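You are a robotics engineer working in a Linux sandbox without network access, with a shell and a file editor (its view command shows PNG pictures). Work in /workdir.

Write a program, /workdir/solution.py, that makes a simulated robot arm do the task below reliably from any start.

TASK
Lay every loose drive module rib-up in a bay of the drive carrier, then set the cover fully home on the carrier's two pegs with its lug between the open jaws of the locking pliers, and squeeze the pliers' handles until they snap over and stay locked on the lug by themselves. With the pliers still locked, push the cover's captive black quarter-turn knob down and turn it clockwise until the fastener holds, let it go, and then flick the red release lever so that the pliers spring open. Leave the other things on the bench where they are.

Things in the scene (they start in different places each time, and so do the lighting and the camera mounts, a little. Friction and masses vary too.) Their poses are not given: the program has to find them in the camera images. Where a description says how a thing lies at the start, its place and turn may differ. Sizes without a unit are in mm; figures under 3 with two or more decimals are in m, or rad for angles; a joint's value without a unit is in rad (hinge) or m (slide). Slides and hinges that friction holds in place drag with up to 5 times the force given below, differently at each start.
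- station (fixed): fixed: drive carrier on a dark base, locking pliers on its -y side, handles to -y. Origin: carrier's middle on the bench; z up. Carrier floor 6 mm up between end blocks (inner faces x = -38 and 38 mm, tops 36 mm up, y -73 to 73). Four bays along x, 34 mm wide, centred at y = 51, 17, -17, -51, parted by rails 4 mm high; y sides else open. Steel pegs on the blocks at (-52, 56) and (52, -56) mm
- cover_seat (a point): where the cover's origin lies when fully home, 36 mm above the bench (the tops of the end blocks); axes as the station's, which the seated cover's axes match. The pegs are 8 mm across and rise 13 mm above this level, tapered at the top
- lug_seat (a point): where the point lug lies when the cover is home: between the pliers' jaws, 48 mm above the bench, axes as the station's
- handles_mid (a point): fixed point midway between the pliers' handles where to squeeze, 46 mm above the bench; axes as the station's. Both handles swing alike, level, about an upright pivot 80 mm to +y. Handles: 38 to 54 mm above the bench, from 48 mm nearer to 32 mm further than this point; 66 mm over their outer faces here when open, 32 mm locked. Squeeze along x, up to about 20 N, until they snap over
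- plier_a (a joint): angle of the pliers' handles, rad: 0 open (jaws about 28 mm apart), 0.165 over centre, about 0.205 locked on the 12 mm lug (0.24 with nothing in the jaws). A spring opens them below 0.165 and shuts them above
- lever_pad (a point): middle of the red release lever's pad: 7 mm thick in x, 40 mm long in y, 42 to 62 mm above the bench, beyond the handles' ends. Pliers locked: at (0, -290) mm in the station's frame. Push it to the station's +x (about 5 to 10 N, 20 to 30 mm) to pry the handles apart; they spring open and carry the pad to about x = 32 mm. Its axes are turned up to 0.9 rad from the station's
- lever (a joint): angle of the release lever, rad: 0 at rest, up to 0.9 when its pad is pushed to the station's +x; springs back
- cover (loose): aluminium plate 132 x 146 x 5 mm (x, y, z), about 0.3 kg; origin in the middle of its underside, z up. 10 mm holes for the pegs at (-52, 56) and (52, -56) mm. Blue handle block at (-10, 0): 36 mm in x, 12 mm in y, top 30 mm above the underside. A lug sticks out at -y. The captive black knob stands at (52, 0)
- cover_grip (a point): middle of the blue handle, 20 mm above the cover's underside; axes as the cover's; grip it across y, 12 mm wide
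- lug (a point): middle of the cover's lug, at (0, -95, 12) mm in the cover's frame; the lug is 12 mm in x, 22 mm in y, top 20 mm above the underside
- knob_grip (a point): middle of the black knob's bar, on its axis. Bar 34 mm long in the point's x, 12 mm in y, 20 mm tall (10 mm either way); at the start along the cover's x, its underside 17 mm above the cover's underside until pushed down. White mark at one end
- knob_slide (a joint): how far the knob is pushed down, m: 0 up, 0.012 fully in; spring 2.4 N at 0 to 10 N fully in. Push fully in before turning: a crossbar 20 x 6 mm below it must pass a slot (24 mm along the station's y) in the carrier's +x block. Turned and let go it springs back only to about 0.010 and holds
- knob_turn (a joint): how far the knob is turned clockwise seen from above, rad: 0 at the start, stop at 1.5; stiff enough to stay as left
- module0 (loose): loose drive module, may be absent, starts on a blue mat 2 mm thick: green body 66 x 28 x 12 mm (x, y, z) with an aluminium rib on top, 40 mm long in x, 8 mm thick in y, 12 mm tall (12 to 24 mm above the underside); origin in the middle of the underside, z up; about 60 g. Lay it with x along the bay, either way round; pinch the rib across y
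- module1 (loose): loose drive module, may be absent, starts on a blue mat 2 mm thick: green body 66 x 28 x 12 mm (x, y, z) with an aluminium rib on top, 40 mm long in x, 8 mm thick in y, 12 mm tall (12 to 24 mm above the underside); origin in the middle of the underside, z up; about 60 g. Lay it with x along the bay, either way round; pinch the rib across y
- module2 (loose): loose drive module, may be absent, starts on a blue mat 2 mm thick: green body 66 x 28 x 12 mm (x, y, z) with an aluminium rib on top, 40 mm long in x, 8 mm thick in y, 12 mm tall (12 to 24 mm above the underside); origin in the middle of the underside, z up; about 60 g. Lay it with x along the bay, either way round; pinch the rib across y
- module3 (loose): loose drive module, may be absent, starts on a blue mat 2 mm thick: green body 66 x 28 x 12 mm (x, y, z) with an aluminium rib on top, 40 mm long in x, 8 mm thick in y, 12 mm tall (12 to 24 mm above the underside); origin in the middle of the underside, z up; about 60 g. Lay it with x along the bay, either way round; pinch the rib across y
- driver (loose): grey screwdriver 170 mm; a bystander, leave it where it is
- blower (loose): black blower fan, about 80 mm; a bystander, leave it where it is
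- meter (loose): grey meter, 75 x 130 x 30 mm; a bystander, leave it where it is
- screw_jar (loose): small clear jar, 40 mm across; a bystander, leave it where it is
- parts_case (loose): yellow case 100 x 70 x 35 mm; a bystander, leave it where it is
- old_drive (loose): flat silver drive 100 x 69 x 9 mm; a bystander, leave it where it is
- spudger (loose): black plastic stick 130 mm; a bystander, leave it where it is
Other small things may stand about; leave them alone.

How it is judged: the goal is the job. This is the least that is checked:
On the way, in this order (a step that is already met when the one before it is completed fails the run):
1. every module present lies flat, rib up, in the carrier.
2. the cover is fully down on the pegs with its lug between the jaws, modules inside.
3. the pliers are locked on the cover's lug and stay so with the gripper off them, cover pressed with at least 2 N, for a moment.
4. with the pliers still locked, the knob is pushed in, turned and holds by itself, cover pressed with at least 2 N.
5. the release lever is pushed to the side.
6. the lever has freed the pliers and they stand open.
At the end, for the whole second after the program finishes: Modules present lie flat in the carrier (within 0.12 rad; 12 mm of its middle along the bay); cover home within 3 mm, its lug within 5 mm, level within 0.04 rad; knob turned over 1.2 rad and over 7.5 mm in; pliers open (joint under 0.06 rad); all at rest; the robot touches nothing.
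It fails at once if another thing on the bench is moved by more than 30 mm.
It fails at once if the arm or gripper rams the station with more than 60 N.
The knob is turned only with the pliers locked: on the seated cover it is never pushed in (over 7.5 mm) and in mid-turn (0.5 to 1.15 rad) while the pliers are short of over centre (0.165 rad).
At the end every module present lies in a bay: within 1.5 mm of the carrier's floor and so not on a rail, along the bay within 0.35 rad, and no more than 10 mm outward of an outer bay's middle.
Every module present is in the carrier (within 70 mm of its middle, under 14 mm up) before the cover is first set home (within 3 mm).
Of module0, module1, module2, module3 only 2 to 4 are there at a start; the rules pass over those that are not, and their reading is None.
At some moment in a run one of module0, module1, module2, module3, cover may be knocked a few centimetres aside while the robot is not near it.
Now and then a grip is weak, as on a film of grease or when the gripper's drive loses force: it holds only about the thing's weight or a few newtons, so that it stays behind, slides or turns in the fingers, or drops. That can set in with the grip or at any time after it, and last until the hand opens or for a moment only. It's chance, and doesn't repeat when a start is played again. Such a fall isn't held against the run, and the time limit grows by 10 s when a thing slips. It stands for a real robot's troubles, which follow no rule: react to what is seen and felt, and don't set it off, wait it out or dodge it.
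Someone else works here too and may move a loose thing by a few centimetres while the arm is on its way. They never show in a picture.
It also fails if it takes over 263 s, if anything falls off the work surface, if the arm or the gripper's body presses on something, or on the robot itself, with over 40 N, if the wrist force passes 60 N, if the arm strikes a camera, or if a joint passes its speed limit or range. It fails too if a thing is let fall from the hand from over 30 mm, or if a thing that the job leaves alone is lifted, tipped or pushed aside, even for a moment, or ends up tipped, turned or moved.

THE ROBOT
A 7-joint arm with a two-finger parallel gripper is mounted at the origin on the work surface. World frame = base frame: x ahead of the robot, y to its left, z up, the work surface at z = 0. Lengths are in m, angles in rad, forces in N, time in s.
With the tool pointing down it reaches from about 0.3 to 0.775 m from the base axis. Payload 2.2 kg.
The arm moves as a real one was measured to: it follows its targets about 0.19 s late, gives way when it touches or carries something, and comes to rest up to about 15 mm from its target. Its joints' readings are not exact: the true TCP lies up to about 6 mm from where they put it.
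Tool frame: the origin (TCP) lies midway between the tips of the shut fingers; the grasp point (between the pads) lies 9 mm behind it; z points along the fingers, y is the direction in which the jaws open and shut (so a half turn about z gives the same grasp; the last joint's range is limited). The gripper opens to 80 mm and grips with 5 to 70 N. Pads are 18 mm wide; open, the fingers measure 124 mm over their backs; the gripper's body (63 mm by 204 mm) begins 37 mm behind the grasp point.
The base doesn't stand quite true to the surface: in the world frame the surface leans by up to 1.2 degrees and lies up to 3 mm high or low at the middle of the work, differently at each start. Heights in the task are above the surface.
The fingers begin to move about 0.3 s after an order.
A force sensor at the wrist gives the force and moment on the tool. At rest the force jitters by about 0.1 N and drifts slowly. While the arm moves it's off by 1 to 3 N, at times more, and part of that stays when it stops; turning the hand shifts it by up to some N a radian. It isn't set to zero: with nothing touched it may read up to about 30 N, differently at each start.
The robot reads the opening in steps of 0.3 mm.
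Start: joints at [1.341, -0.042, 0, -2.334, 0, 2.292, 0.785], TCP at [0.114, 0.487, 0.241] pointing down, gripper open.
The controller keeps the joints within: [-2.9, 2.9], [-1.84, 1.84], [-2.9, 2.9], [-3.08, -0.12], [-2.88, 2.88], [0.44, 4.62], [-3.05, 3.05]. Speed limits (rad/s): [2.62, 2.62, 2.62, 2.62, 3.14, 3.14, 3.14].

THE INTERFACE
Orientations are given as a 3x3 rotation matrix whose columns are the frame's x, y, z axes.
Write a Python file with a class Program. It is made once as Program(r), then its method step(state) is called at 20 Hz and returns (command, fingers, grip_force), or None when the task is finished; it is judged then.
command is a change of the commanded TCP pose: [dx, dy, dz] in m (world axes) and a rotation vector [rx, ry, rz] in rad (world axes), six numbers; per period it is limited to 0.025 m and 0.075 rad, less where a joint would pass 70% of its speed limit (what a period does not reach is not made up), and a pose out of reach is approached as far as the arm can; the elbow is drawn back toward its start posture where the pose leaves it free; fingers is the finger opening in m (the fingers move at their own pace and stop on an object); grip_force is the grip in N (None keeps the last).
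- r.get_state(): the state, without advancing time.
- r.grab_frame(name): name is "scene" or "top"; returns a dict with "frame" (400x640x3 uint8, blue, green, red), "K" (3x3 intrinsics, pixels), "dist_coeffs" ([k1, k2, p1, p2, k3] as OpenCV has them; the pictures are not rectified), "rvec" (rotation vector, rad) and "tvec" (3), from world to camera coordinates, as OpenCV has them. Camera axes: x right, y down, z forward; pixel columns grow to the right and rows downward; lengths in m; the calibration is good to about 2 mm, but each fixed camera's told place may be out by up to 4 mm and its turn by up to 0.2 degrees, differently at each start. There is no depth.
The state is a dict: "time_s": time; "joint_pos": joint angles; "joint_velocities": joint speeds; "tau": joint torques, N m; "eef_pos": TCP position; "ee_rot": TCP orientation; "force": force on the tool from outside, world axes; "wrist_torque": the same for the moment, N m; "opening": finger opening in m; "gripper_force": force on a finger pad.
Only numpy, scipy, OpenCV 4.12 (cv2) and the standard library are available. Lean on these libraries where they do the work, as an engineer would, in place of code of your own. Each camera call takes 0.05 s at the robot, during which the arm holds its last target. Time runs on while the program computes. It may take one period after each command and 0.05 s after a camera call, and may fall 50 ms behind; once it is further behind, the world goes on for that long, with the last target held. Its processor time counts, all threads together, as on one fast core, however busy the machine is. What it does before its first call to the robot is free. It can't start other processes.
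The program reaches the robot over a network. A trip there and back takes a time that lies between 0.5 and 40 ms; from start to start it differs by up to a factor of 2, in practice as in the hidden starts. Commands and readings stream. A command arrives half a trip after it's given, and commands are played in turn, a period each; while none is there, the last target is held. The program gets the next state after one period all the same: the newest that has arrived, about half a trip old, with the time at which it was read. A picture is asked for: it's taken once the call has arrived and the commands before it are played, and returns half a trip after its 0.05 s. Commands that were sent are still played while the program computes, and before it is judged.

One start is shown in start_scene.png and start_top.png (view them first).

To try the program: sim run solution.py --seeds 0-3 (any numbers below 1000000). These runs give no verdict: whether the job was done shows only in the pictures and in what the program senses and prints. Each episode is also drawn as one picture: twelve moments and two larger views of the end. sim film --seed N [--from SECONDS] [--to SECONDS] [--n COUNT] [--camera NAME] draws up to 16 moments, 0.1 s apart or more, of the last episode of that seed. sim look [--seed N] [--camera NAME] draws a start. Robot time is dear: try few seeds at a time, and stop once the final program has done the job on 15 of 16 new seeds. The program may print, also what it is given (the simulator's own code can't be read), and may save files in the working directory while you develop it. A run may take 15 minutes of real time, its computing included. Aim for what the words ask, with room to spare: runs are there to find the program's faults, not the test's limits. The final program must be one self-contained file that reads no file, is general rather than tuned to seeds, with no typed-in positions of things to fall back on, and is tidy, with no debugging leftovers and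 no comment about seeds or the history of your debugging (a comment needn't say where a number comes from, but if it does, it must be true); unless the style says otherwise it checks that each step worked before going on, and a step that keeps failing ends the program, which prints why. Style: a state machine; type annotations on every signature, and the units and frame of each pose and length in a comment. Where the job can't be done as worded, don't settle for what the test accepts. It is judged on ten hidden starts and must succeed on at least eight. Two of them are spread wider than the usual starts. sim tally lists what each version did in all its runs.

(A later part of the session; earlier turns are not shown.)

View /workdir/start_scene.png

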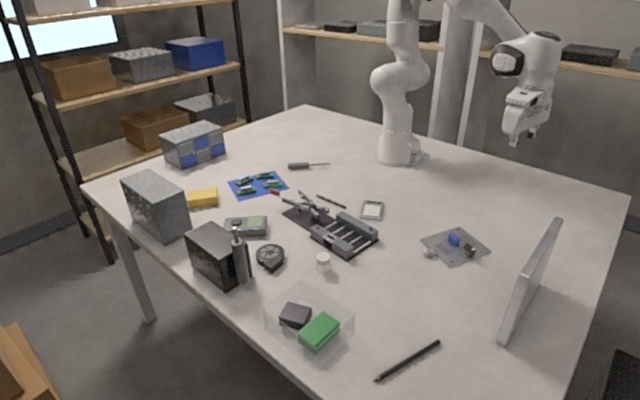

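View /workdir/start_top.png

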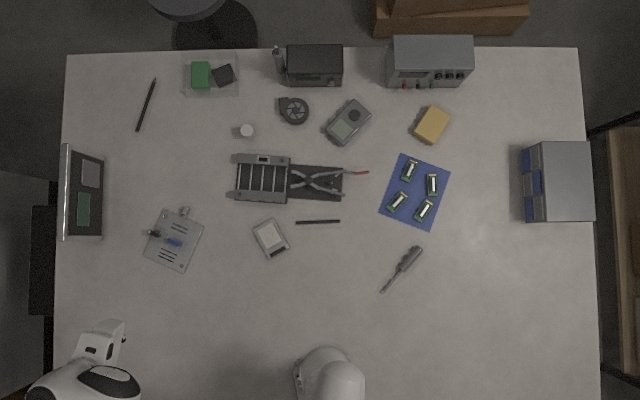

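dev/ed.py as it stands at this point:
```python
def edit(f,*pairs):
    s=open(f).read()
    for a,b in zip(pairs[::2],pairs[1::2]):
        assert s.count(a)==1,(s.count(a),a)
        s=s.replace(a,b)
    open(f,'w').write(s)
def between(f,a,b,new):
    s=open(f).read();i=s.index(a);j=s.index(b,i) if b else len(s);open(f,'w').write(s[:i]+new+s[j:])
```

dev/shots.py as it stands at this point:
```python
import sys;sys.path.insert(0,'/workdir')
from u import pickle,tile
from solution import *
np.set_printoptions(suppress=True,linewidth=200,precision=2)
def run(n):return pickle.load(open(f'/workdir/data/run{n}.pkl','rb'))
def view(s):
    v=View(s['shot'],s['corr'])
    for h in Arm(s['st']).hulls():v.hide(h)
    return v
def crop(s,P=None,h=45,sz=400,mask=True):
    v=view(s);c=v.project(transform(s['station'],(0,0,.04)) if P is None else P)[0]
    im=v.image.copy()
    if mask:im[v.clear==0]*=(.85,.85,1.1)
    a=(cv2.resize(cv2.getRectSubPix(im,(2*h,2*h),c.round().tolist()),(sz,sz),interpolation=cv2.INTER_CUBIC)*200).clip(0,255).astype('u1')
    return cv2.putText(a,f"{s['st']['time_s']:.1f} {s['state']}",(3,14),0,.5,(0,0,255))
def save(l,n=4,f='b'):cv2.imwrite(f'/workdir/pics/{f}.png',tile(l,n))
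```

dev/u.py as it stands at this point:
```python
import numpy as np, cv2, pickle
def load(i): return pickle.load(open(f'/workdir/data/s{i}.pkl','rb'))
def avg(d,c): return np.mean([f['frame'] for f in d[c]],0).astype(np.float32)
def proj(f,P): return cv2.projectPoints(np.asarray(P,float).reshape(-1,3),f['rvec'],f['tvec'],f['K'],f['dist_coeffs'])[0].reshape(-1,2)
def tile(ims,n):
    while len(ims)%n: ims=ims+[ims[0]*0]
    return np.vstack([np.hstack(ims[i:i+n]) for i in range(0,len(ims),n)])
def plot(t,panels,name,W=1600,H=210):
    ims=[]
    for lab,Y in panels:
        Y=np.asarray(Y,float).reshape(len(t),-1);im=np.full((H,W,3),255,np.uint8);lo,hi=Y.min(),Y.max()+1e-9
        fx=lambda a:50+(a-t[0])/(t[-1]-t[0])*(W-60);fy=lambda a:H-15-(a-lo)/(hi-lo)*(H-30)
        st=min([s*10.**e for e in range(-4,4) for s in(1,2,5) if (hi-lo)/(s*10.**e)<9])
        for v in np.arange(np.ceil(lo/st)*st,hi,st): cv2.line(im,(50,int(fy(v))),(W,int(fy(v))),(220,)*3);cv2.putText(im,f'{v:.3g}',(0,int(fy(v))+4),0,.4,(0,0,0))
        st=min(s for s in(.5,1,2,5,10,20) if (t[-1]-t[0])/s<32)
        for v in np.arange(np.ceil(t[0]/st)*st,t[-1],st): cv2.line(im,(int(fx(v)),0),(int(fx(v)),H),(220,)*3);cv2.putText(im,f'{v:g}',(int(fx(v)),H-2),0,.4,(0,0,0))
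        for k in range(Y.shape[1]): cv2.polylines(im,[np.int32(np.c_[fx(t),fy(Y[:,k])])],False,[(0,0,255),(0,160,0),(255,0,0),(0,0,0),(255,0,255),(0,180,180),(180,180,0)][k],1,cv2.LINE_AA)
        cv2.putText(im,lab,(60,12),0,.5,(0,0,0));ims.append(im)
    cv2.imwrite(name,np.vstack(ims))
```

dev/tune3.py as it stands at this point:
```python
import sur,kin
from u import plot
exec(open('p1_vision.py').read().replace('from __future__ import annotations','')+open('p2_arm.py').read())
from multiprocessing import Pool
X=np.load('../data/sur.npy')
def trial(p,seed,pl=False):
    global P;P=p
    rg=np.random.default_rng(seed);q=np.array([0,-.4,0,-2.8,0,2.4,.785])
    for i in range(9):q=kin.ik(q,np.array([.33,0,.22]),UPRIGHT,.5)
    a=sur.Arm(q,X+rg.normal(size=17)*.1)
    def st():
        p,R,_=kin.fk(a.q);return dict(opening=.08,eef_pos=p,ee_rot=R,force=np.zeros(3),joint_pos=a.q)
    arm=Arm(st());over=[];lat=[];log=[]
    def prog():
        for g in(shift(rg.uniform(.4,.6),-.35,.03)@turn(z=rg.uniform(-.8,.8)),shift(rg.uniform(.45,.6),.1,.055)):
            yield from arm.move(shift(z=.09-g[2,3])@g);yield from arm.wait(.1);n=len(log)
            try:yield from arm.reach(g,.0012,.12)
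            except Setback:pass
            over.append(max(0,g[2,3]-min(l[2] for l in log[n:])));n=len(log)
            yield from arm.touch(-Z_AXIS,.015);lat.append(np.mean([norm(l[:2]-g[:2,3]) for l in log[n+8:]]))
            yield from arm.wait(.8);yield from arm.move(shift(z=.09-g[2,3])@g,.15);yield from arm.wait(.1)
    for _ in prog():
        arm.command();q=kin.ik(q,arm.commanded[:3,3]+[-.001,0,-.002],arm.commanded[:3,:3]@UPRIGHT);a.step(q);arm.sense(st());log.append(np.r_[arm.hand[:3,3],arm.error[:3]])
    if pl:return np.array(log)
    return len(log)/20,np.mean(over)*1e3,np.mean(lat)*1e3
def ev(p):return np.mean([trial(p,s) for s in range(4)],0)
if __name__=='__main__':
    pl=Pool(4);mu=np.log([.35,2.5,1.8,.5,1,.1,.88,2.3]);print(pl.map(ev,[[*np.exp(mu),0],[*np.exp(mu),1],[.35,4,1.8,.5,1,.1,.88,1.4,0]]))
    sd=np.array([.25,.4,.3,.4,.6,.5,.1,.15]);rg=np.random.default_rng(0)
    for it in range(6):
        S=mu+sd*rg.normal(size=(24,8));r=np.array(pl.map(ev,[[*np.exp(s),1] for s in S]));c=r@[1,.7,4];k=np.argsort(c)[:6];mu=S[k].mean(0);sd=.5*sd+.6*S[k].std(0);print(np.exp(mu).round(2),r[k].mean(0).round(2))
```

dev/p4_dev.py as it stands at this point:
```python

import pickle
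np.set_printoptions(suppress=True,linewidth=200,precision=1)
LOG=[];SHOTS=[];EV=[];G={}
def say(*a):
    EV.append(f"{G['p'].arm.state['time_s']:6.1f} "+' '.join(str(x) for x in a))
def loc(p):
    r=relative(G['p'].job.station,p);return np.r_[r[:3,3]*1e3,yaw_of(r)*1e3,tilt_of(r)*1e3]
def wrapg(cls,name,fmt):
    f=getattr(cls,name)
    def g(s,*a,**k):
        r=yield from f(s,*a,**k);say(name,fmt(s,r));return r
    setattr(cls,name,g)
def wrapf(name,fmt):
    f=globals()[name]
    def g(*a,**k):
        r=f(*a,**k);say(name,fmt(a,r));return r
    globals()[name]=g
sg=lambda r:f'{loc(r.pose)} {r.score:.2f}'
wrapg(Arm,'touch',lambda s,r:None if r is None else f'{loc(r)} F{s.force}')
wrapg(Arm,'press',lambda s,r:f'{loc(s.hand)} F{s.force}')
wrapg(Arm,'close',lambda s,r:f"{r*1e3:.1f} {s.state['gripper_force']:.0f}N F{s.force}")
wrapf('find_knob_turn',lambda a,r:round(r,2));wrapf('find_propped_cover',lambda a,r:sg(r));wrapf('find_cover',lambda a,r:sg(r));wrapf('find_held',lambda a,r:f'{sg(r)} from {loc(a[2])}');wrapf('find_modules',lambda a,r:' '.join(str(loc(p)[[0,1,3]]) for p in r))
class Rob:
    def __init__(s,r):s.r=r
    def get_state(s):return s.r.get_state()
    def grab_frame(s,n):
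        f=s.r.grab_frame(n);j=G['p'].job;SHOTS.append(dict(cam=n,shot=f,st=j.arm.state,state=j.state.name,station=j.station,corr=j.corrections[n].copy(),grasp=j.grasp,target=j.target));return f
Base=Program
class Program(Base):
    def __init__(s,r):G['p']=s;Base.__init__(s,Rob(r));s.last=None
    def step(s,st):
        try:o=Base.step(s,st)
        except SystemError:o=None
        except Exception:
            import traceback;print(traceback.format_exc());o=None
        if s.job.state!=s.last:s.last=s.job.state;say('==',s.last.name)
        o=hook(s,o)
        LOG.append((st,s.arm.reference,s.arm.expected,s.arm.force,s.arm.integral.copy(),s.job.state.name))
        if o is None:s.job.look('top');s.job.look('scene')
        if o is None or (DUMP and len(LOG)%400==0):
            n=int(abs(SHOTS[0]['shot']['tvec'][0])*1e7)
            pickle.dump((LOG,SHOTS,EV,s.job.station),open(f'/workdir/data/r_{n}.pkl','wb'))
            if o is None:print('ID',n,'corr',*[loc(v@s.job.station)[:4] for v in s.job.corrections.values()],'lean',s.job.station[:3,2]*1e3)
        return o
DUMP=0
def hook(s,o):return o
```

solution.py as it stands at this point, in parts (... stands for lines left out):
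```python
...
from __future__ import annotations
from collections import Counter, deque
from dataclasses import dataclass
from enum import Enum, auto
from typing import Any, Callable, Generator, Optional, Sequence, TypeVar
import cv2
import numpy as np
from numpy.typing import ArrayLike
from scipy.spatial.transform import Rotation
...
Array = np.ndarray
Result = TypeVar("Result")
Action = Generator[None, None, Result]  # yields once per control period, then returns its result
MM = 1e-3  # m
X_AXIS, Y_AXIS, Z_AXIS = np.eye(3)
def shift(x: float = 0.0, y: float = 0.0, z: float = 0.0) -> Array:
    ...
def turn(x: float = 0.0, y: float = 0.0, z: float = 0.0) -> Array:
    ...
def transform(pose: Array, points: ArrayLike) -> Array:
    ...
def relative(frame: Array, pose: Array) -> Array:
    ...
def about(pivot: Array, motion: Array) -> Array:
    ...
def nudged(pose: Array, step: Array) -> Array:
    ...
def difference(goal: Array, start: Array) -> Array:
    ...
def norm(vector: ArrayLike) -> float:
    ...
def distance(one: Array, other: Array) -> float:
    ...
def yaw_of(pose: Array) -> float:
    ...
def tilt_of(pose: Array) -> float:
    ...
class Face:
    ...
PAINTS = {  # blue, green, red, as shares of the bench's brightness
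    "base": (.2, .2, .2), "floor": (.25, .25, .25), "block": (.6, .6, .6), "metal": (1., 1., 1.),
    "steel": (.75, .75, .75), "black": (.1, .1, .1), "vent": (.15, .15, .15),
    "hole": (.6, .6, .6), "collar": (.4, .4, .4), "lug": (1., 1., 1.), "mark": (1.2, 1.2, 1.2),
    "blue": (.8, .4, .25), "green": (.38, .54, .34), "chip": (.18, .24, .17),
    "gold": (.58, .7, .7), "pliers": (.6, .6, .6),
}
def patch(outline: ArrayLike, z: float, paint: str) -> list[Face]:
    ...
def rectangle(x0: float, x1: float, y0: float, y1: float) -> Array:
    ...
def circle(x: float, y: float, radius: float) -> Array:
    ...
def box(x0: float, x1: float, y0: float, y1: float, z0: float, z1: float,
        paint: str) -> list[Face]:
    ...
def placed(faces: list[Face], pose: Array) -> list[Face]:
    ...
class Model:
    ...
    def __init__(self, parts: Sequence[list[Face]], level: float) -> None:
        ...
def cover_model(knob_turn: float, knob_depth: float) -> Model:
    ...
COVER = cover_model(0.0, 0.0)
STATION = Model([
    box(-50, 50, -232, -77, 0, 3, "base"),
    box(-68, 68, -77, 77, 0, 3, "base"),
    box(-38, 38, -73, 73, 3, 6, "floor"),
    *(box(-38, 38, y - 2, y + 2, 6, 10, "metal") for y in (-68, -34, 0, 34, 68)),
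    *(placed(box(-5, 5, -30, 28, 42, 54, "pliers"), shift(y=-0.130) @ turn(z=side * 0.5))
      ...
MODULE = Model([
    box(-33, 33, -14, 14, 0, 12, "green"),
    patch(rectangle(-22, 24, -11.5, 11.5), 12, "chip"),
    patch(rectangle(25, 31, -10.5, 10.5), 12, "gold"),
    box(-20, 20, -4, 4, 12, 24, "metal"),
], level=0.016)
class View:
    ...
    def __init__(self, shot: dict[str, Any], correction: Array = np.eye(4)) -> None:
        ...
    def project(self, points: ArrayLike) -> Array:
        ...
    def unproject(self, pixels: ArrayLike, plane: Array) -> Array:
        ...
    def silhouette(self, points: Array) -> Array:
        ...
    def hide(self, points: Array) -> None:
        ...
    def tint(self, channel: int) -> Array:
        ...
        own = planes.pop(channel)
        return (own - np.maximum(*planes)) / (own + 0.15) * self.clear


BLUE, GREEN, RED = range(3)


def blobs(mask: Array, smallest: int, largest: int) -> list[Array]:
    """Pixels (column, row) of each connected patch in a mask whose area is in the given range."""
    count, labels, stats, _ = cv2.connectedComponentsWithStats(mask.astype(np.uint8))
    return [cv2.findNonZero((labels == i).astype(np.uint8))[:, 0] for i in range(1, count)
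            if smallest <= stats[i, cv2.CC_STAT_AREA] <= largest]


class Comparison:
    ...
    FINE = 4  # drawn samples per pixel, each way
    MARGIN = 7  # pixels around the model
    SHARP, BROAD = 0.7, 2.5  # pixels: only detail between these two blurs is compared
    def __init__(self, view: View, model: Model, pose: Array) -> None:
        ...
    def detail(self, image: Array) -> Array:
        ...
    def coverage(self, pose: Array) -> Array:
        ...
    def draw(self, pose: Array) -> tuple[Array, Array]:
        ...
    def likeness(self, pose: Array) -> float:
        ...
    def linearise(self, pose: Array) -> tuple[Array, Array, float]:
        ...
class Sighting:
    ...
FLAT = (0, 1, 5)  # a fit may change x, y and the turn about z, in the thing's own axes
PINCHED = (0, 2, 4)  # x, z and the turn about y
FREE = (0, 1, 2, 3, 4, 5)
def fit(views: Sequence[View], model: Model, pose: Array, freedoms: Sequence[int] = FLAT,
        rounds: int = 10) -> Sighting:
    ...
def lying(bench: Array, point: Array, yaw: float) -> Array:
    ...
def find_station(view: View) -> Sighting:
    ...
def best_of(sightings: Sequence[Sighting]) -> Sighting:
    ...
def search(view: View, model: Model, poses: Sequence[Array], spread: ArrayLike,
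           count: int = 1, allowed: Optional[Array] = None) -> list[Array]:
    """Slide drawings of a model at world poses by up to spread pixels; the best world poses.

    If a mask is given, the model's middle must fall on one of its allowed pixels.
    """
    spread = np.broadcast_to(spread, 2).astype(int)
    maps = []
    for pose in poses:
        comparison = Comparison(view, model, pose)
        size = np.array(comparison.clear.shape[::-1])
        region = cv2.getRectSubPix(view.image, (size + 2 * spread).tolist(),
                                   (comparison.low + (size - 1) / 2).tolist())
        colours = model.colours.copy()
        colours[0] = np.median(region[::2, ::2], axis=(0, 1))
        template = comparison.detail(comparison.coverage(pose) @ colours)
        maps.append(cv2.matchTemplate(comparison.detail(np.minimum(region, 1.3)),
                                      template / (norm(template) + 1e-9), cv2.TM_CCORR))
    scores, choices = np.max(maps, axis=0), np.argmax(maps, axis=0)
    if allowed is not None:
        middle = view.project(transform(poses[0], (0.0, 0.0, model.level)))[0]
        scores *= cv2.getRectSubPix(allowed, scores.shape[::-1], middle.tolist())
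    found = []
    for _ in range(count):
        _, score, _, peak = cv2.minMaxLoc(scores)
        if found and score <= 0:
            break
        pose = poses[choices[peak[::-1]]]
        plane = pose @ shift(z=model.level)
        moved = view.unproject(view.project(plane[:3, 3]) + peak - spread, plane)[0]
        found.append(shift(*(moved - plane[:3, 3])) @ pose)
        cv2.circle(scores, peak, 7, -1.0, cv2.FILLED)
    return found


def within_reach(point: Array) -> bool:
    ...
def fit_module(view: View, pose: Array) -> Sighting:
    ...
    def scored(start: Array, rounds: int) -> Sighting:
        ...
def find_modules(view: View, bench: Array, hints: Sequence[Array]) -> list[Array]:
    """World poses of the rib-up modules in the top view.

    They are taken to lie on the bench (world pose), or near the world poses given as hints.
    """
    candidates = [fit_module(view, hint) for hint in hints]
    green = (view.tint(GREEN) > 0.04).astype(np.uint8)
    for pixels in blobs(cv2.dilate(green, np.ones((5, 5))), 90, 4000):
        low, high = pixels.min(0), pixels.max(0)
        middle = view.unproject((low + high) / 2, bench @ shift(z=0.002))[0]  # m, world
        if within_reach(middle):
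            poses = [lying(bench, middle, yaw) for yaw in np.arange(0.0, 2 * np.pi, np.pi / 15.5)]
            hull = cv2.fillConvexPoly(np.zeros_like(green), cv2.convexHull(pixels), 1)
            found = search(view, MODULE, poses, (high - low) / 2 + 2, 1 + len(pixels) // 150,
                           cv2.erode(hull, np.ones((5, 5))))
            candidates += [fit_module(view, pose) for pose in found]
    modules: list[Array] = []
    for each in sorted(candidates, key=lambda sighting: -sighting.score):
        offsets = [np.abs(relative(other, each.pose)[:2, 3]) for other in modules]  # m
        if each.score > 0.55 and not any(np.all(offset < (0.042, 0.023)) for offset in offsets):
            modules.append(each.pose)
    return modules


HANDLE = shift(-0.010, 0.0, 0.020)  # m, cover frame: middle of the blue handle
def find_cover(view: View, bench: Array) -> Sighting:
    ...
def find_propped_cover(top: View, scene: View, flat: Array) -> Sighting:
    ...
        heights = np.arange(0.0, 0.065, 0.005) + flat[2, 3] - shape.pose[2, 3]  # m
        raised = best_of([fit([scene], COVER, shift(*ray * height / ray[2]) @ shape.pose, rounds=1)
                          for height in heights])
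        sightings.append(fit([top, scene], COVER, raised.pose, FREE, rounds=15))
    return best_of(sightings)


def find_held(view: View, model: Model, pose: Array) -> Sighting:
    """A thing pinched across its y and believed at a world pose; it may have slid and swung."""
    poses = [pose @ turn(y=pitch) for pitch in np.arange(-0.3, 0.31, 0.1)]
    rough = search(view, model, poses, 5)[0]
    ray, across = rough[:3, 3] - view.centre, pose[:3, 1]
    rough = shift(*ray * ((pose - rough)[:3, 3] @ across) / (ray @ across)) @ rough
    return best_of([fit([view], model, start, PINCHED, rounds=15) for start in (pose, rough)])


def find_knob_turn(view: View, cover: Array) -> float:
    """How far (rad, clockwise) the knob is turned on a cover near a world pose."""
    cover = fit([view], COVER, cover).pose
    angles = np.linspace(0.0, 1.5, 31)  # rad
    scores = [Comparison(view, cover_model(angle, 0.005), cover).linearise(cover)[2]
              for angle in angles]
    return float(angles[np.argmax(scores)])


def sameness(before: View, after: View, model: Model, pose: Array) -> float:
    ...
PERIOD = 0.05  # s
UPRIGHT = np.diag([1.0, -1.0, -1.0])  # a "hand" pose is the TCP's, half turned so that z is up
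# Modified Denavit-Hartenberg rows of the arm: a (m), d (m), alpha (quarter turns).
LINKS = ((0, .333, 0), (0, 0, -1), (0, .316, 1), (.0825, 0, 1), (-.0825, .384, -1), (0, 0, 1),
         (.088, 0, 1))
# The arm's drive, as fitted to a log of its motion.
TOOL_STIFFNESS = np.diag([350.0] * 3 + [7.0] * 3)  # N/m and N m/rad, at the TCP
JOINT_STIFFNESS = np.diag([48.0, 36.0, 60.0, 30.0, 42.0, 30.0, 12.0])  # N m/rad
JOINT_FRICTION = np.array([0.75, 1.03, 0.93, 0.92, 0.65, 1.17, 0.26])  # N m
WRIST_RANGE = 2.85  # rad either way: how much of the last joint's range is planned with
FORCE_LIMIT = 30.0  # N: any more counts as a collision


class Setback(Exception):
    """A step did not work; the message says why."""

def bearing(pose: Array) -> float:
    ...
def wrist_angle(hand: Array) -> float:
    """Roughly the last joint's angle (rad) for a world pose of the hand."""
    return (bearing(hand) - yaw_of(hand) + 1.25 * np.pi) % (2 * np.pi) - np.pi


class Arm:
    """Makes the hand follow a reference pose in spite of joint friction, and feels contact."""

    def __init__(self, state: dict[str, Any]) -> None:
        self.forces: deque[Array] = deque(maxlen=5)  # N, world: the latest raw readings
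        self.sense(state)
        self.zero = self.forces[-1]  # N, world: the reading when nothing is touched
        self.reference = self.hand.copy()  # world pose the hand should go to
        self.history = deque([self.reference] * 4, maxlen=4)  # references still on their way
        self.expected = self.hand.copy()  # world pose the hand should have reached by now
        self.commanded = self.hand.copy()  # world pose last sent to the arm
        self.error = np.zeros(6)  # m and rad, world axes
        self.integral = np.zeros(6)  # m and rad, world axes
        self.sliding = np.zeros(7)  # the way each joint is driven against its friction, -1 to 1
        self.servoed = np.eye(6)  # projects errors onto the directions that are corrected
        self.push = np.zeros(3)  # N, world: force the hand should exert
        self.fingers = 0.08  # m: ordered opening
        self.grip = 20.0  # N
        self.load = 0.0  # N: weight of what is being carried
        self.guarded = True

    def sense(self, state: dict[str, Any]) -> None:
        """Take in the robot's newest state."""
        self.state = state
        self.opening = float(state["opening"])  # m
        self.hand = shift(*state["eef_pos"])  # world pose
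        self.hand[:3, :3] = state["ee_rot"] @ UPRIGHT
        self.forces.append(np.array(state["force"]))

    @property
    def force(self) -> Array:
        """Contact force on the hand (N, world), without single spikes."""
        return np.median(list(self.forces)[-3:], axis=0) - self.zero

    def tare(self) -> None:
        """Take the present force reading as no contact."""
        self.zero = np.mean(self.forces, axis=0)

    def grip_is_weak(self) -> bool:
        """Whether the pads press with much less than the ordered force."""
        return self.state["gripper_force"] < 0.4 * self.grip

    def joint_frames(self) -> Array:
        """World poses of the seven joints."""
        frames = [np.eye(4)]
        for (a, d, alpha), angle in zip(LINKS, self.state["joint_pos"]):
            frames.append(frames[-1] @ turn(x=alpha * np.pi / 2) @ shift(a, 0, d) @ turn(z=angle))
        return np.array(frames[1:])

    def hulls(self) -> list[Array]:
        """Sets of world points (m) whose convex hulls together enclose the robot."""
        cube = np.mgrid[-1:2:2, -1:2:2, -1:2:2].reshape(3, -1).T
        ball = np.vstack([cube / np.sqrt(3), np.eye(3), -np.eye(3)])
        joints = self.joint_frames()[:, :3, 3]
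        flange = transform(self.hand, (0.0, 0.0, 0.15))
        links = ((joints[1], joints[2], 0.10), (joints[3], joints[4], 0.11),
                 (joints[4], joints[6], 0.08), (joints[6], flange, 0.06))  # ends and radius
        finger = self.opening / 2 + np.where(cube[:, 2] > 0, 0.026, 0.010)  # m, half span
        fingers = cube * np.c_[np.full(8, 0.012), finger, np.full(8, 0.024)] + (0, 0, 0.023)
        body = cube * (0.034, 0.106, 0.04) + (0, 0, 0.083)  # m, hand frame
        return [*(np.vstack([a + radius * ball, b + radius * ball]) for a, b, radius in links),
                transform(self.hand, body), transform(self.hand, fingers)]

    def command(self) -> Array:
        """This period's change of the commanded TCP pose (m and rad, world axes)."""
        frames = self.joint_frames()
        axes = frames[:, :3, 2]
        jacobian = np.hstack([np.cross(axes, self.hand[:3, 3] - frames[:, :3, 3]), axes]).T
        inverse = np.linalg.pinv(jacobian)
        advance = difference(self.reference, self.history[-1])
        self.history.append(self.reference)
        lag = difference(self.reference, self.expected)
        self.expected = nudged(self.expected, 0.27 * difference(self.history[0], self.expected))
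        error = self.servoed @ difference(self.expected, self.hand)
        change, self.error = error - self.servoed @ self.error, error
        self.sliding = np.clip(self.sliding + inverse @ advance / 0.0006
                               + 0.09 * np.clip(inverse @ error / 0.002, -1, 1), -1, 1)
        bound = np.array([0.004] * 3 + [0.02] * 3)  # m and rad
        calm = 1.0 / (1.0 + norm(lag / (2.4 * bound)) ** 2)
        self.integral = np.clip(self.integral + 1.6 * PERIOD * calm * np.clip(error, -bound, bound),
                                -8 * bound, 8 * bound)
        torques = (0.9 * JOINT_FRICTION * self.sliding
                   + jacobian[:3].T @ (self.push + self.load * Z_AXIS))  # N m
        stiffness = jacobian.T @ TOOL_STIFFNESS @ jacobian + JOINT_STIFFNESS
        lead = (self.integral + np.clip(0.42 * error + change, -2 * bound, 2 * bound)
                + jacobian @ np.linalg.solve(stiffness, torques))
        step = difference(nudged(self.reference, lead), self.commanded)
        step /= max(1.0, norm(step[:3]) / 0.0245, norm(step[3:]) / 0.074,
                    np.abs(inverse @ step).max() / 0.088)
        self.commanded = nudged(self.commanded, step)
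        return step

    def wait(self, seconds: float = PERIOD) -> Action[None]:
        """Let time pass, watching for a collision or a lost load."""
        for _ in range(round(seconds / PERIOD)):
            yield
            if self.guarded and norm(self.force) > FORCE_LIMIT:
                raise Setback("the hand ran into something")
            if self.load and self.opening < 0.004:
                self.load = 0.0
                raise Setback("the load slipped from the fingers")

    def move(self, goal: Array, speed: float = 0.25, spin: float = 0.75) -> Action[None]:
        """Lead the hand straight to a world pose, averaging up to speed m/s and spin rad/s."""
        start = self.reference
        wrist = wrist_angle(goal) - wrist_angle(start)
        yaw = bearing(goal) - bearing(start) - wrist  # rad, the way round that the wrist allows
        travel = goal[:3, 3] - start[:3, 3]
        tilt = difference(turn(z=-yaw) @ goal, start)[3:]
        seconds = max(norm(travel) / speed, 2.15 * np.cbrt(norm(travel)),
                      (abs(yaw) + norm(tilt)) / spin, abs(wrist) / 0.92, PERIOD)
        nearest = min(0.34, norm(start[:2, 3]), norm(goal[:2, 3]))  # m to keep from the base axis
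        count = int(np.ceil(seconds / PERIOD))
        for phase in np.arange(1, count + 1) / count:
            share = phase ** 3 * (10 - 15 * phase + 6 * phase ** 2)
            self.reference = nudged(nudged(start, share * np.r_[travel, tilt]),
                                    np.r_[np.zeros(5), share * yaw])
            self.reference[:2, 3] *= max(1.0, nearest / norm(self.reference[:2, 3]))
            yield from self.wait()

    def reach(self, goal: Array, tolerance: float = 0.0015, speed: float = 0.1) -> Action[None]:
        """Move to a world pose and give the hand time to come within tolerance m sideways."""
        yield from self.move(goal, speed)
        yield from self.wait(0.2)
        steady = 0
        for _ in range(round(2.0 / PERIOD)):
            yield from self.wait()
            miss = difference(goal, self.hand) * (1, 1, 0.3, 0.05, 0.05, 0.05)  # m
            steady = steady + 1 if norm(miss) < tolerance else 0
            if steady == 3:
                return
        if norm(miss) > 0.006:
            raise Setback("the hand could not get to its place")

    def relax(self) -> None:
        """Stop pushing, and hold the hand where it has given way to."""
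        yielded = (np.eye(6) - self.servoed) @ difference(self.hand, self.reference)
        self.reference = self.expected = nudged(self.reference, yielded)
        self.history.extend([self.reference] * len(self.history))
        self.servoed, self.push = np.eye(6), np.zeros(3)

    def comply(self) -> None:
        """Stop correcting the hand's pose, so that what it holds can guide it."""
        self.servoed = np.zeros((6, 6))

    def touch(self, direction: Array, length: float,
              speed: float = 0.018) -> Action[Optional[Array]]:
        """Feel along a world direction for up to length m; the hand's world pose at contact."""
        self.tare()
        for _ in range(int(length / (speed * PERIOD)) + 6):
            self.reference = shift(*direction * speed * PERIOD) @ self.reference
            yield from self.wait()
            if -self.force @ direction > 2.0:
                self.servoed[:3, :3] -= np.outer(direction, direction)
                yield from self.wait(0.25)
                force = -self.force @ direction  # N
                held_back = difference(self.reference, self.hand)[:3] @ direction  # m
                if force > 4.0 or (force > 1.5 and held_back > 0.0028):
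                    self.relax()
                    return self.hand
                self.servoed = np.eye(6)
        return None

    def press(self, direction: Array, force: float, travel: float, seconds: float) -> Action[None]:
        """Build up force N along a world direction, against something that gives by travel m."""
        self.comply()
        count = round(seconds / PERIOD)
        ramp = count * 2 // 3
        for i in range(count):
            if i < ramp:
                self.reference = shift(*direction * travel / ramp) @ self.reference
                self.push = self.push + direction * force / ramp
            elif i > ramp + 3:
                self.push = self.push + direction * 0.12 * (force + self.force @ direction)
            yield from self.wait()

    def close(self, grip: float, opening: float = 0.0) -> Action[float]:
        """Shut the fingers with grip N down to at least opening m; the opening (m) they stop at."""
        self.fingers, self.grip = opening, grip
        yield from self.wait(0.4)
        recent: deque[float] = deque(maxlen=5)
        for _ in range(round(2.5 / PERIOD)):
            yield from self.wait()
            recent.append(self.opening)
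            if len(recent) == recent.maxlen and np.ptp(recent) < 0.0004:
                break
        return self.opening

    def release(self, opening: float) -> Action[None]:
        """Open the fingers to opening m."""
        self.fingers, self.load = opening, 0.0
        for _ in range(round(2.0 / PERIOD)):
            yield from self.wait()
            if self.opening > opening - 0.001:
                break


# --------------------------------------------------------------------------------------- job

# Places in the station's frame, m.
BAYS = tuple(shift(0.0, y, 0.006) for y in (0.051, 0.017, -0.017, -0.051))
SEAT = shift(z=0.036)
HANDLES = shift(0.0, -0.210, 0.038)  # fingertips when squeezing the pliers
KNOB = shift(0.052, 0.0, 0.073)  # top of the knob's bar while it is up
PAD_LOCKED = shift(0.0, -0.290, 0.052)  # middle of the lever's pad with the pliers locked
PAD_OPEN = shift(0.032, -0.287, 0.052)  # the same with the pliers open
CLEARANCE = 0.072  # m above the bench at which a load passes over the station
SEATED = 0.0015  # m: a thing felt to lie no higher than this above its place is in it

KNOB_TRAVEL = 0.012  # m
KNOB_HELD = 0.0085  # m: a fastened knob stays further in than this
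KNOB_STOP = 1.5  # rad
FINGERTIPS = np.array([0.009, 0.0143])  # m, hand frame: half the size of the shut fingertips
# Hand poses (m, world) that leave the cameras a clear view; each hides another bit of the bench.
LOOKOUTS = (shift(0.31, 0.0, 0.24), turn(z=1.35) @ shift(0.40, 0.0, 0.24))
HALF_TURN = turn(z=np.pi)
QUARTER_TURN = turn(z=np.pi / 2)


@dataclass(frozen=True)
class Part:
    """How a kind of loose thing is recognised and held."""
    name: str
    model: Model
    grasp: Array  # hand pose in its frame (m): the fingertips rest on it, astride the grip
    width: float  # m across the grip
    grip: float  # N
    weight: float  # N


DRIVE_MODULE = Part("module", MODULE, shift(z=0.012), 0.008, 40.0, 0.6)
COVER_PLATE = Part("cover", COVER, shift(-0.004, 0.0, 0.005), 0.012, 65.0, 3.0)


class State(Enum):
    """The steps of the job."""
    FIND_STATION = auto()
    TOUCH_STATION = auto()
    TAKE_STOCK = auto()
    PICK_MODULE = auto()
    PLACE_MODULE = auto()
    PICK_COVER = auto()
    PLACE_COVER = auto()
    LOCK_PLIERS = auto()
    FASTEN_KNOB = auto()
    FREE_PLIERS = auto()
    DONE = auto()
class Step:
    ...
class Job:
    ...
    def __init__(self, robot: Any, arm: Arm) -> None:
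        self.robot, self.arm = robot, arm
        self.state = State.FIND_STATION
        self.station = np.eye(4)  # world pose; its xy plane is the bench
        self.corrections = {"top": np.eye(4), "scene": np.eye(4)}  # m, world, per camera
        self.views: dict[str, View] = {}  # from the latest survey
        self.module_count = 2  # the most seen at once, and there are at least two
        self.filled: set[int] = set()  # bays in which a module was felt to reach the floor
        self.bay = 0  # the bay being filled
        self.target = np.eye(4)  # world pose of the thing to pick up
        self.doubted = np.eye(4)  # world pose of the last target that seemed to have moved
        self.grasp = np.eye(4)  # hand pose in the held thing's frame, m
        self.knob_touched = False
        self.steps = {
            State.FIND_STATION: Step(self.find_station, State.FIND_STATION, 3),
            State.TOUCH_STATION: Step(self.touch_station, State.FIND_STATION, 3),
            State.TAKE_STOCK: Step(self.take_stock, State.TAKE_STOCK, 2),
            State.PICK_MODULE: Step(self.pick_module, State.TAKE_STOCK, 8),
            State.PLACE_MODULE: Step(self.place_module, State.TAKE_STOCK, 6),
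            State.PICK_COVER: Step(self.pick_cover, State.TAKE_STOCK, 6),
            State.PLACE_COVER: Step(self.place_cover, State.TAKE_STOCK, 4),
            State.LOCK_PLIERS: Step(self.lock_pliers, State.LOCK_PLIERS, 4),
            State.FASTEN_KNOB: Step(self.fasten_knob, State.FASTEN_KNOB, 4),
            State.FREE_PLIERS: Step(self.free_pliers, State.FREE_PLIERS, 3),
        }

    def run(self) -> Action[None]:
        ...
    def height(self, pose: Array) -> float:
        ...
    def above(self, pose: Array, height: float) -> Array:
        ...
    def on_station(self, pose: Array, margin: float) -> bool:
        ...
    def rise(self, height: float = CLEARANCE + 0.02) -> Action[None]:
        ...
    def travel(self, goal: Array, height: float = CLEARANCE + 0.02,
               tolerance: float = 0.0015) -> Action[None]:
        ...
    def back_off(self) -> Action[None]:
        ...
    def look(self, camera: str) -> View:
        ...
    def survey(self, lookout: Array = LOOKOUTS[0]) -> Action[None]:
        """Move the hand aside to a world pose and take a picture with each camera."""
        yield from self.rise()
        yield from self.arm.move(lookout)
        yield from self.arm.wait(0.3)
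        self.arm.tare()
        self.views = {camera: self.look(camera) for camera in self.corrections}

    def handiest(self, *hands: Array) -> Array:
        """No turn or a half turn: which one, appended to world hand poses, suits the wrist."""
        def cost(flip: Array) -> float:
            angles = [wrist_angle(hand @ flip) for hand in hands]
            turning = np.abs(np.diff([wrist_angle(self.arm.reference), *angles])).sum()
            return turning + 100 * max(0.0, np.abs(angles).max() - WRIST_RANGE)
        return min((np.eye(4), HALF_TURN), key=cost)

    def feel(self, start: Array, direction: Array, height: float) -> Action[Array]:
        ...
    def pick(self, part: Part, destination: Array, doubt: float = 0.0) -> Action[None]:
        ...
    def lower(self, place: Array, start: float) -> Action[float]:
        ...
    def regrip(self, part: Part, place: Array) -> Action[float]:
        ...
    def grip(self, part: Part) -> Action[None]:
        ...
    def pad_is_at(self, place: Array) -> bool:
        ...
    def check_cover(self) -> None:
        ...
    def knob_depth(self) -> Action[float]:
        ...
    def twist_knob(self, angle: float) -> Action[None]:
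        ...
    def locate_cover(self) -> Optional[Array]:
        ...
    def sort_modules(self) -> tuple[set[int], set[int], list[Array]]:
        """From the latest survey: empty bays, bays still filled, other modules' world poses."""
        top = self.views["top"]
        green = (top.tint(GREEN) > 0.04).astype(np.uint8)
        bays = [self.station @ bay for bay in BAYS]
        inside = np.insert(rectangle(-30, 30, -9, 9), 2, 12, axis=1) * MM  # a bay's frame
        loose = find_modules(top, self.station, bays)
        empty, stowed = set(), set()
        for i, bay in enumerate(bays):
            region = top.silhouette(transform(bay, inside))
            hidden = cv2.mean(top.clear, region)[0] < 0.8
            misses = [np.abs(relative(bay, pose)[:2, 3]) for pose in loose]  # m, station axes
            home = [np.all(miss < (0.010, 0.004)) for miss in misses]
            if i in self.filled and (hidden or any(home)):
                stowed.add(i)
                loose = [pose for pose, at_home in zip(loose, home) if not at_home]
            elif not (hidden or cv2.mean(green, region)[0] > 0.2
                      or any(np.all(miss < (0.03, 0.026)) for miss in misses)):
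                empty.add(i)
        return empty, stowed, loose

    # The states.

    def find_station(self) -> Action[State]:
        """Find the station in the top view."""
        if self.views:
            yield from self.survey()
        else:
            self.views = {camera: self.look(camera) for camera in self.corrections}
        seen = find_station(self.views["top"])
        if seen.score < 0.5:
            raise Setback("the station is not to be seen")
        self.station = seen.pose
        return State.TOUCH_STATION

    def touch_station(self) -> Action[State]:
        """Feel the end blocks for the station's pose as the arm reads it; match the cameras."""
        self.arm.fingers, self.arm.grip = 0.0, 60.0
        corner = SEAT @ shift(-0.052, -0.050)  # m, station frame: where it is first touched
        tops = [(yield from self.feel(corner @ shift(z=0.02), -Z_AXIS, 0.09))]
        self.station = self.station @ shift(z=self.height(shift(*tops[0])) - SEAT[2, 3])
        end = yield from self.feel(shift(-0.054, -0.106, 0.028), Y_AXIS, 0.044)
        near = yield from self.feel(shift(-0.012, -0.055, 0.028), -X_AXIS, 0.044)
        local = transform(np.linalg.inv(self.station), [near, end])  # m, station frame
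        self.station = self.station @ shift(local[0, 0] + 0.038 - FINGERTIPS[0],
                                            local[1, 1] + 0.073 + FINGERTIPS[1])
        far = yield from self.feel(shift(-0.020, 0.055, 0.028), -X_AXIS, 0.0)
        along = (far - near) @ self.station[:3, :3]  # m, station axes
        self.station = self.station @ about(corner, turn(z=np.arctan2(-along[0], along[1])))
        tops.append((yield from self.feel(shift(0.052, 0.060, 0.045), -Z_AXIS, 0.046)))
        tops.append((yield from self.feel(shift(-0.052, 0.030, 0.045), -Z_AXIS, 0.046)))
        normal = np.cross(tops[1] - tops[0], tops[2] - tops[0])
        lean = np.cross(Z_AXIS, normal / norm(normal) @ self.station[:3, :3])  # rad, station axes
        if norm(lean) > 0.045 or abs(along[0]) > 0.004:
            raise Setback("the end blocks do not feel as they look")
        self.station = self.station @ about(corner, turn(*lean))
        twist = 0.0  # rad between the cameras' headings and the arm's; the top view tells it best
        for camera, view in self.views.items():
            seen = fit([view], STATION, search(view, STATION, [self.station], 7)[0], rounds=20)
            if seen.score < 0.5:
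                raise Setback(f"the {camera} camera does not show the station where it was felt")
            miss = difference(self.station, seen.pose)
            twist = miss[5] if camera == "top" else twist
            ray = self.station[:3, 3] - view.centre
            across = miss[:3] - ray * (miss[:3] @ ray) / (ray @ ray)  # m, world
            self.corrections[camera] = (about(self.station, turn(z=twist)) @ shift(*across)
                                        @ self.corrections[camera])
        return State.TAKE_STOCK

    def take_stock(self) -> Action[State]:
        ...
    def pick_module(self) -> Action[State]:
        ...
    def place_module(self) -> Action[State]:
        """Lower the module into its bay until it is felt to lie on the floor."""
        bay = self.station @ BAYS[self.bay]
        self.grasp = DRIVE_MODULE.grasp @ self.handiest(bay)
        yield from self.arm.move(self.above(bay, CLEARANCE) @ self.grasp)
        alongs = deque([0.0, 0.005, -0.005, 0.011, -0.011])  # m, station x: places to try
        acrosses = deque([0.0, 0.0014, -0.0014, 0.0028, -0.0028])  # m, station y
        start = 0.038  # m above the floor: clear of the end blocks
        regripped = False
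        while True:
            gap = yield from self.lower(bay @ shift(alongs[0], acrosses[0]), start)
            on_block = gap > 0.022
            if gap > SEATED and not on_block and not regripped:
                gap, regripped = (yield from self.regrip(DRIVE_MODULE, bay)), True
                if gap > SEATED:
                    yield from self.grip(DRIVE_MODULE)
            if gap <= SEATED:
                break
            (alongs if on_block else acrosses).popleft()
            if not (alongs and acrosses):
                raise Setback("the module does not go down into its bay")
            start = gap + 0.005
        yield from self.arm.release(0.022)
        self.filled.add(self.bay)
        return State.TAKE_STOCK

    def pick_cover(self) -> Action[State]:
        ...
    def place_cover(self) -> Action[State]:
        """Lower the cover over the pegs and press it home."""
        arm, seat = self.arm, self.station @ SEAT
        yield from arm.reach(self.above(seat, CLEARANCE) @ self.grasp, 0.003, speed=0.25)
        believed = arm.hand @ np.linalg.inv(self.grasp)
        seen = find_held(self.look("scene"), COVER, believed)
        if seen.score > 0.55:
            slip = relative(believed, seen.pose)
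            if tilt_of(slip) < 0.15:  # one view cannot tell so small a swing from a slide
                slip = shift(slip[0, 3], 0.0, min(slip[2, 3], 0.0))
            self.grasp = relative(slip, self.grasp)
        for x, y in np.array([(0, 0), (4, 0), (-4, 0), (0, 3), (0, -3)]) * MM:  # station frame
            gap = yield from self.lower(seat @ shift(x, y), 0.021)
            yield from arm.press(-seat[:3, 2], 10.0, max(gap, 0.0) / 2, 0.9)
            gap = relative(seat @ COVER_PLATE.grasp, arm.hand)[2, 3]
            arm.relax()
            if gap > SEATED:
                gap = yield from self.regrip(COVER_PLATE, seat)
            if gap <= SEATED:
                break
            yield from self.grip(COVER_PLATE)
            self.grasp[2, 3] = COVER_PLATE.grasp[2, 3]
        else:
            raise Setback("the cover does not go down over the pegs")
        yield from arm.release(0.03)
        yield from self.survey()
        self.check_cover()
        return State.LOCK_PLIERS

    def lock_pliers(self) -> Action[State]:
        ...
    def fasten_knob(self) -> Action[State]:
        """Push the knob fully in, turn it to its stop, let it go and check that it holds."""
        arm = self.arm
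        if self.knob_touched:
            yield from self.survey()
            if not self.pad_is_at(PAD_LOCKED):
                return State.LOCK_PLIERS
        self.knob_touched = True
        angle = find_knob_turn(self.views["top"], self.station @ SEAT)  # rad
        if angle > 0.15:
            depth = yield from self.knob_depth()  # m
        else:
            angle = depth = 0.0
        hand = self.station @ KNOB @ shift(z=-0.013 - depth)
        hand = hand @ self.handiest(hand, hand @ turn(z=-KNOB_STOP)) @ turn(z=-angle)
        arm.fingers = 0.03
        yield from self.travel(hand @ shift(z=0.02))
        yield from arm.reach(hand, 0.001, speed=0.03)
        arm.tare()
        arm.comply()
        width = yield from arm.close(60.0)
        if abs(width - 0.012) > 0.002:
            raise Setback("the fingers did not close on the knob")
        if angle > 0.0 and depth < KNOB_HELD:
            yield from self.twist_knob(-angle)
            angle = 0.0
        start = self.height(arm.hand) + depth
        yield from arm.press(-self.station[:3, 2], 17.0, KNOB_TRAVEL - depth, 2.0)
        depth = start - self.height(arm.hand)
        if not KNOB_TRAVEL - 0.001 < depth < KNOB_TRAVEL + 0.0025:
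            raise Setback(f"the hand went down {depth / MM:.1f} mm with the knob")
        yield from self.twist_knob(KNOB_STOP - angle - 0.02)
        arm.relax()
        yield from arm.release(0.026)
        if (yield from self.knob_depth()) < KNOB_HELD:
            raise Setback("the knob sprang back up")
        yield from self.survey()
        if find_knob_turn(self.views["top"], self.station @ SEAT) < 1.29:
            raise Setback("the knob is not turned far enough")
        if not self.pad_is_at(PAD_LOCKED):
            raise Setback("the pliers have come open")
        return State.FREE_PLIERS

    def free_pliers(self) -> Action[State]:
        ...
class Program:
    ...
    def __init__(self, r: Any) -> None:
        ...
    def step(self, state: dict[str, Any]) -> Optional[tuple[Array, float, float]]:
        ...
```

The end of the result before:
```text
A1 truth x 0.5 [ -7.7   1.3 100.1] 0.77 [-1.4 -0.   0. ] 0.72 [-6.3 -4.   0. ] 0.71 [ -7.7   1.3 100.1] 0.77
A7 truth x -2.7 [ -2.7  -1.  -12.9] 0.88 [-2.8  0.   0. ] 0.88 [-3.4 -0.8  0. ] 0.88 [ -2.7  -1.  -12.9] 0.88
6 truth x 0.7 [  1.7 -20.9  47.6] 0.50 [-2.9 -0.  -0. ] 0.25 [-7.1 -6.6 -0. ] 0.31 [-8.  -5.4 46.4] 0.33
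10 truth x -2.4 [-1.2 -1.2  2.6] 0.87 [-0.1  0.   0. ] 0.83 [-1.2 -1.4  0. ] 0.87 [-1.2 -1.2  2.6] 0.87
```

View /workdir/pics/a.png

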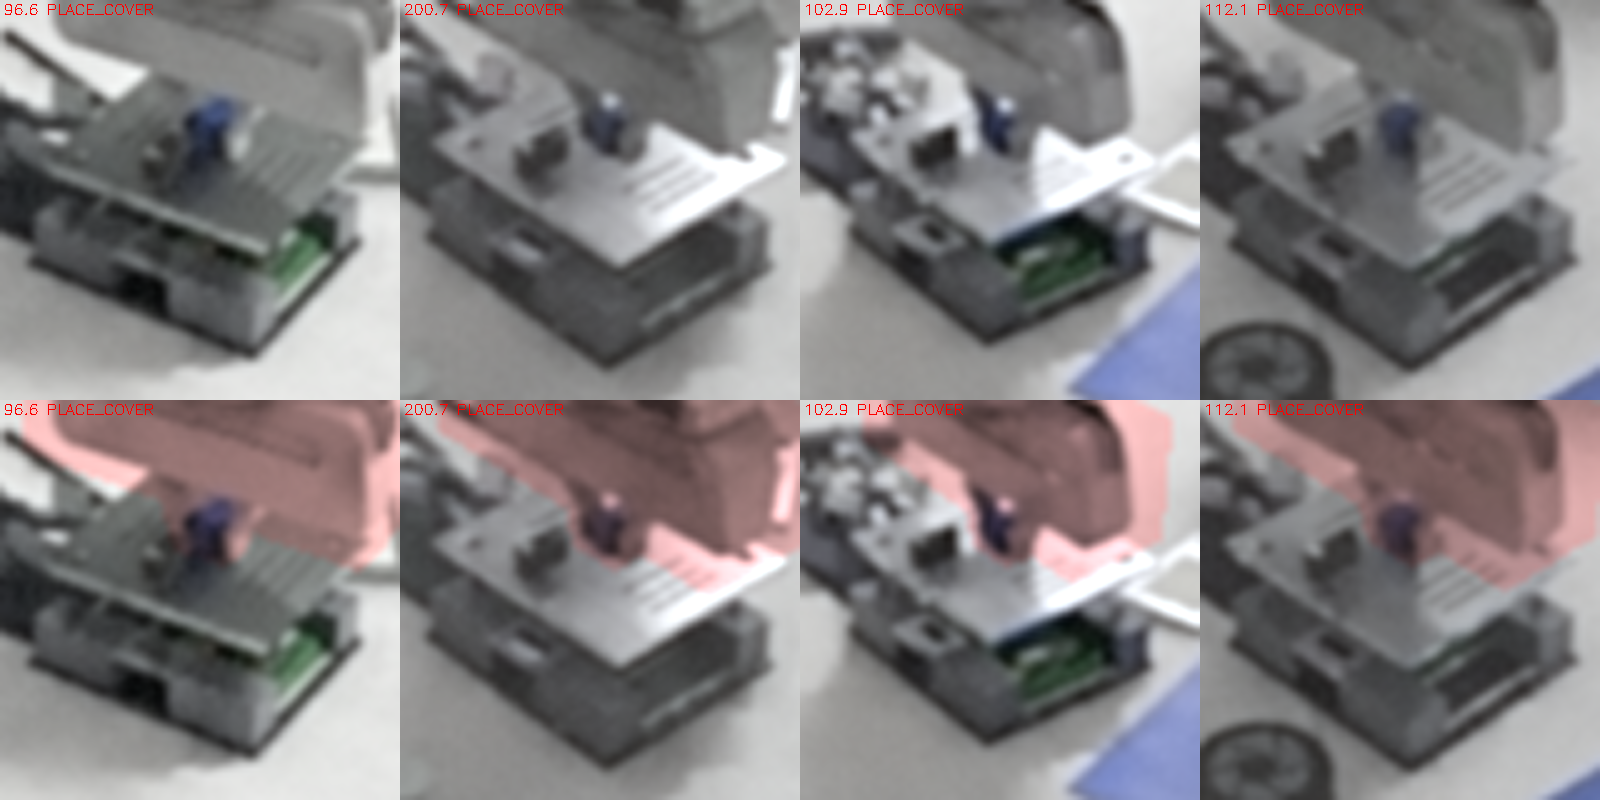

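```bash
cd /workdir/dev; python3 - <<'E'
from ed import *
f='p1_vision.py'
between(f,'def find_held','def find_knob_turn','''def find_cover_slip(view: View, believed: Array) -> Array:
    """The held cover's pose (m) in the frame of its believed world pose.

    The fingers leave it free to slide in its x and z and to swing about its y.
    """
    poses = [believed @ turn(y=pitch) for pitch in np.arange(-0.3, 0.31, 0.1)]
    rough = search(view, COVER, poses, 5)[0]
    ray, across = rough[:3, 3] - view.centre, believed[:3, 1]
    rough = shift(*ray * ((believed - rough)[:3, 3] @ across) / (ray @ across)) @ rough
    free = best_of([fit([view], COVER, start, PINCHED, rounds=15) for start in (believed, rough)])
    level = fit([view], COVER, believed, PINCHED[:1], rounds=15)
    if free.score < 0.55:
        return np.eye(4)
    slip = relative(believed, free.pose)
    x, _, z = slip[:3, 3]
    clear = free.score > level.score + 0.06
    if clear and tilt_of(slip) > 0.15:
        return slip
    if not (clear and abs(x) > 0.010):  # one view confuses a small swing with a small slide
        x = np.median([0.0, x, relative(believed, level.pose)[0, 3]])
    return shift(x, 0.0, np.clip(z, -0.012, 0.0))


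''')
edit(f,'''-> list[Array]:
    """World poses of the rib-up modules in the top view.''','''-> list[Sighting]:
    """The rib-up modules in the top view.''','modules: list[Array] = []','modules: list[Sighting] = []','relative(other, each.pose)','relative(other.pose, each.pose)','modules.append(each.pose)','modules.append(each)','each.score > 0.55 and not any(np.all(offset < (0.042, 0.023))','each.score > 0.45 and not any(np.all(offset < (0.05, 0.024))')
f='p3_job.py'
between(f,'        seen = find_held(','            gap = yield from self.lower(seat','''        self.grasp = relative(find_cover_slip(self.look("scene"), believed), self.grasp)
        for x in (0.0, 0.004, -0.004):  # m, station x: places to try
''')
edit(f,'seat @ shift(x, y)','seat @ shift(x)','KNOB_TRAVEL + 0.0025','KNOB_TRAVEL + 0.004','place_cover, State.TAKE_STOCK, 4','place_cover, State.TAKE_STOCK, 5',
'''        loose = find_modules(top, self.station, bays)
''','''        loose = [seen.pose for seen in find_modules(top, self.station, bays)
                 if seen.score > 0.58 or not self.on_station(seen.pose, 0.0)]  # rails mimic ribs
''','''            if i in self.filled and (hidden or any(home)):''','''            overlapped = any(np.all(miss < (0.03, 0.026)) for miss in misses)
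            shows_green = cv2.mean(green, region)[0] > 0.2
            if i in self.filled and (hidden or any(home) or (shows_green and not overlapped)):''',
'''            elif not (hidden or cv2.mean(green, region)[0] > 0.2
                      or any(np.all(miss < (0.03, 0.026)) for miss in misses)):''','''            elif not (hidden or shows_green or overlapped):''',
'''        self.station = self.station @ about(corner, turn(*lean))
''','''        self.station = self.station @ about(corner, turn(*lean))
        self.match_cameras()
''','''        end = yield from self.feel''','''        # The -x block's end gives y; two places on its inner face give x and the heading.
        end = yield from self.feel''','''        tops.append((yield from self.feel(shift(0.052''','''        # Two more places on the blocks' tops give the bench's lean.
        tops.append((yield from self.feel(shift(0.052''',
'Step(self.find_station,','Step(self.see_station,','    def find_station(self)','    def see_station(self)',
'# m, world, per camera','# rigid motions: m, world',
'FINGERTIPS = np.array([0.009, 0.0143])  # m, hand frame: half the size of the shut fingertips','FINGERTIPS = (0.009, 0.0143)  # m, hand x and y: half the shut fingers\' size 8 mm above the TCP')
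s=open(f).read();a=s.index('        twist = 0.0');b=s.index('        return State.TAKE_STOCK',a);body=s[a:b];s=s[:a]+s[b:]
s=s.replace('    def handiest(','    def match_cameras(self) -> None:\n        """Correct the cameras\' poses so that they show the station where it was felt."""\n'+body+'\n    def handiest(').replace('FIND_STATION','SEE_STATION');open(f,'w').write(s)
edit('p2_arm.py','WRIST_RANGE =','''# The servo around that drive.
CATCH_UP = 0.27  # share of its lag that the hand is expected to make up per period
PROPORTIONAL_GAIN = 0.42
INTEGRAL_GAIN = 1.6  # 1/s
FRICTION_SHARE = 0.9  # how much of the joints' friction is made up for
WRIST_RANGE =''','''        self.expected = nudged(self.expected, 0.27 * difference(self.history[0], self.expected))''','''        self.expected = nudged(self.expected, CATCH_UP * difference(self.history[0], self.expected))''',
'''        self.integral = np.clip(self.integral + 1.6 * PERIOD * calm * np.clip(error, -bound, bound),
                                -8 * bound, 8 * bound)''','''        self.integral += INTEGRAL_GAIN * PERIOD * calm * np.clip(error, -bound, bound)
        self.integral = np.clip(self.integral, -8 * bound, 8 * bound)''','(0.9 * JOINT','(FRICTION_SHARE * JOINT','0.42 * error','PROPORTIONAL_GAIN * error',
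'(2.4 * bound)) ** 2)','(2.4 * bound)) ** 2)  # near 0 during quick moves',
'        self.sliding = np.clip(','        # Each joint is helped the way the reference takes it and, more slowly, towards its goal.\n        self.sliding = np.clip(',
'        step /= max(','        # Stay inside the controller\'s limits per period, so that it plays the whole step.\n        step /= max(')
edit('p4_dev.py',"wrapf('find_held',lambda a,r:f'{sg(r)} from {loc(a[2])}')","wrapf('find_cover_slip',lambda a,r:r[:3,3]*1e3)","loc(p)[[0,1,3]]","loc(p.pose)[[0,1,3]]")
E
cat p1_vision.py p2_arm.py p3_job.py > ../solution.py; awk 'length>100{print FILENAME": "FNR}' ../solution.py; OMP_NUM_THREADS=1 python3 -c "
from shots import *
from u import load
print([[len(find_modules(View(f),np.eye(4),[])) for f in load(i)['top'][:4]] for i in range(12)])
for n in 'A1 A3 A4 A5 A6 A7 A8 A9 A10 A11 A12 A13'.split():
  o=[]
  for s in run(n)[1]:
    if s['state']=='TAKE_STOCK' and s['cam']=='top':
      j=Job(None,None);j.station=s['station'];j.views['top']=view(s);e,_,l=j.sort_modules();o.append(f'{len(l)}/{len(e)}')
    if s['state']=='PLACE_COVER' and s['cam']=='scene' and s['st']['opening']<.013:o.append(find_cover_slip(view(s),Arm(s['st']).hand@np.linalg.inv(s['grasp']))[:3,3]*1e3)
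  print(n,*o)
"
```

```text
[[4, 4, 4, 4], [3, 3, 3, 3], [4, 4, 4, 4], [3, 3, 3, 3], [3, 3, 3, 3], [4, 4, 4, 4], [3, 3, 3, 3], [2, 2, 2, 2], [3, 3, 3, 3], [3, 3, 3, 3], [2, 2, 2, 2], [4, 4, 4, 4]]
A1 3/4 3/3 3/3 3/2 3/1 [-1.38  0.    0.  ]
A3 3/4 3/3 3/2 3/1 3/1 [ 0.    0.   -1.16]
A4 3/4 3/3 3/3 3/3 3/2 3/2 3/2 3/2 3/1 3/1 3/1 3/1 [0. 0. 0.]
A5 4/4 4/3 4/2 4/1 4/0 [ 2.44  0.   -2.99]
A6 3/4 3/3 3/2 3/2 3/2 3/1 [3.68 0.   0.  ]
A7 2/4 2/3 2/2 [-2.75  0.   -1.01]
A8 3/4 3/4 3/3 3/2 3/1 3/1 [-2.06  0.    0.  ]
A9 3/4 3/3 3/2 3/1 [22.86  0.   -1.68]
A10 2/4 2/3 2/2 [ 0.    0.   -1.43]
A11 4/4 4/3 4/2 4/1 4/0 [0. 0. 0.]
A12 4/4 4/4 4/4 4/3 4/3 4/2 4/2 4/1 4/0 1/3 1/3 1/3 1/3 1/3
A13 4/4 4/4 4/4 4/3 4/3 3/3 4/2 4/2 4/2 4/2
```

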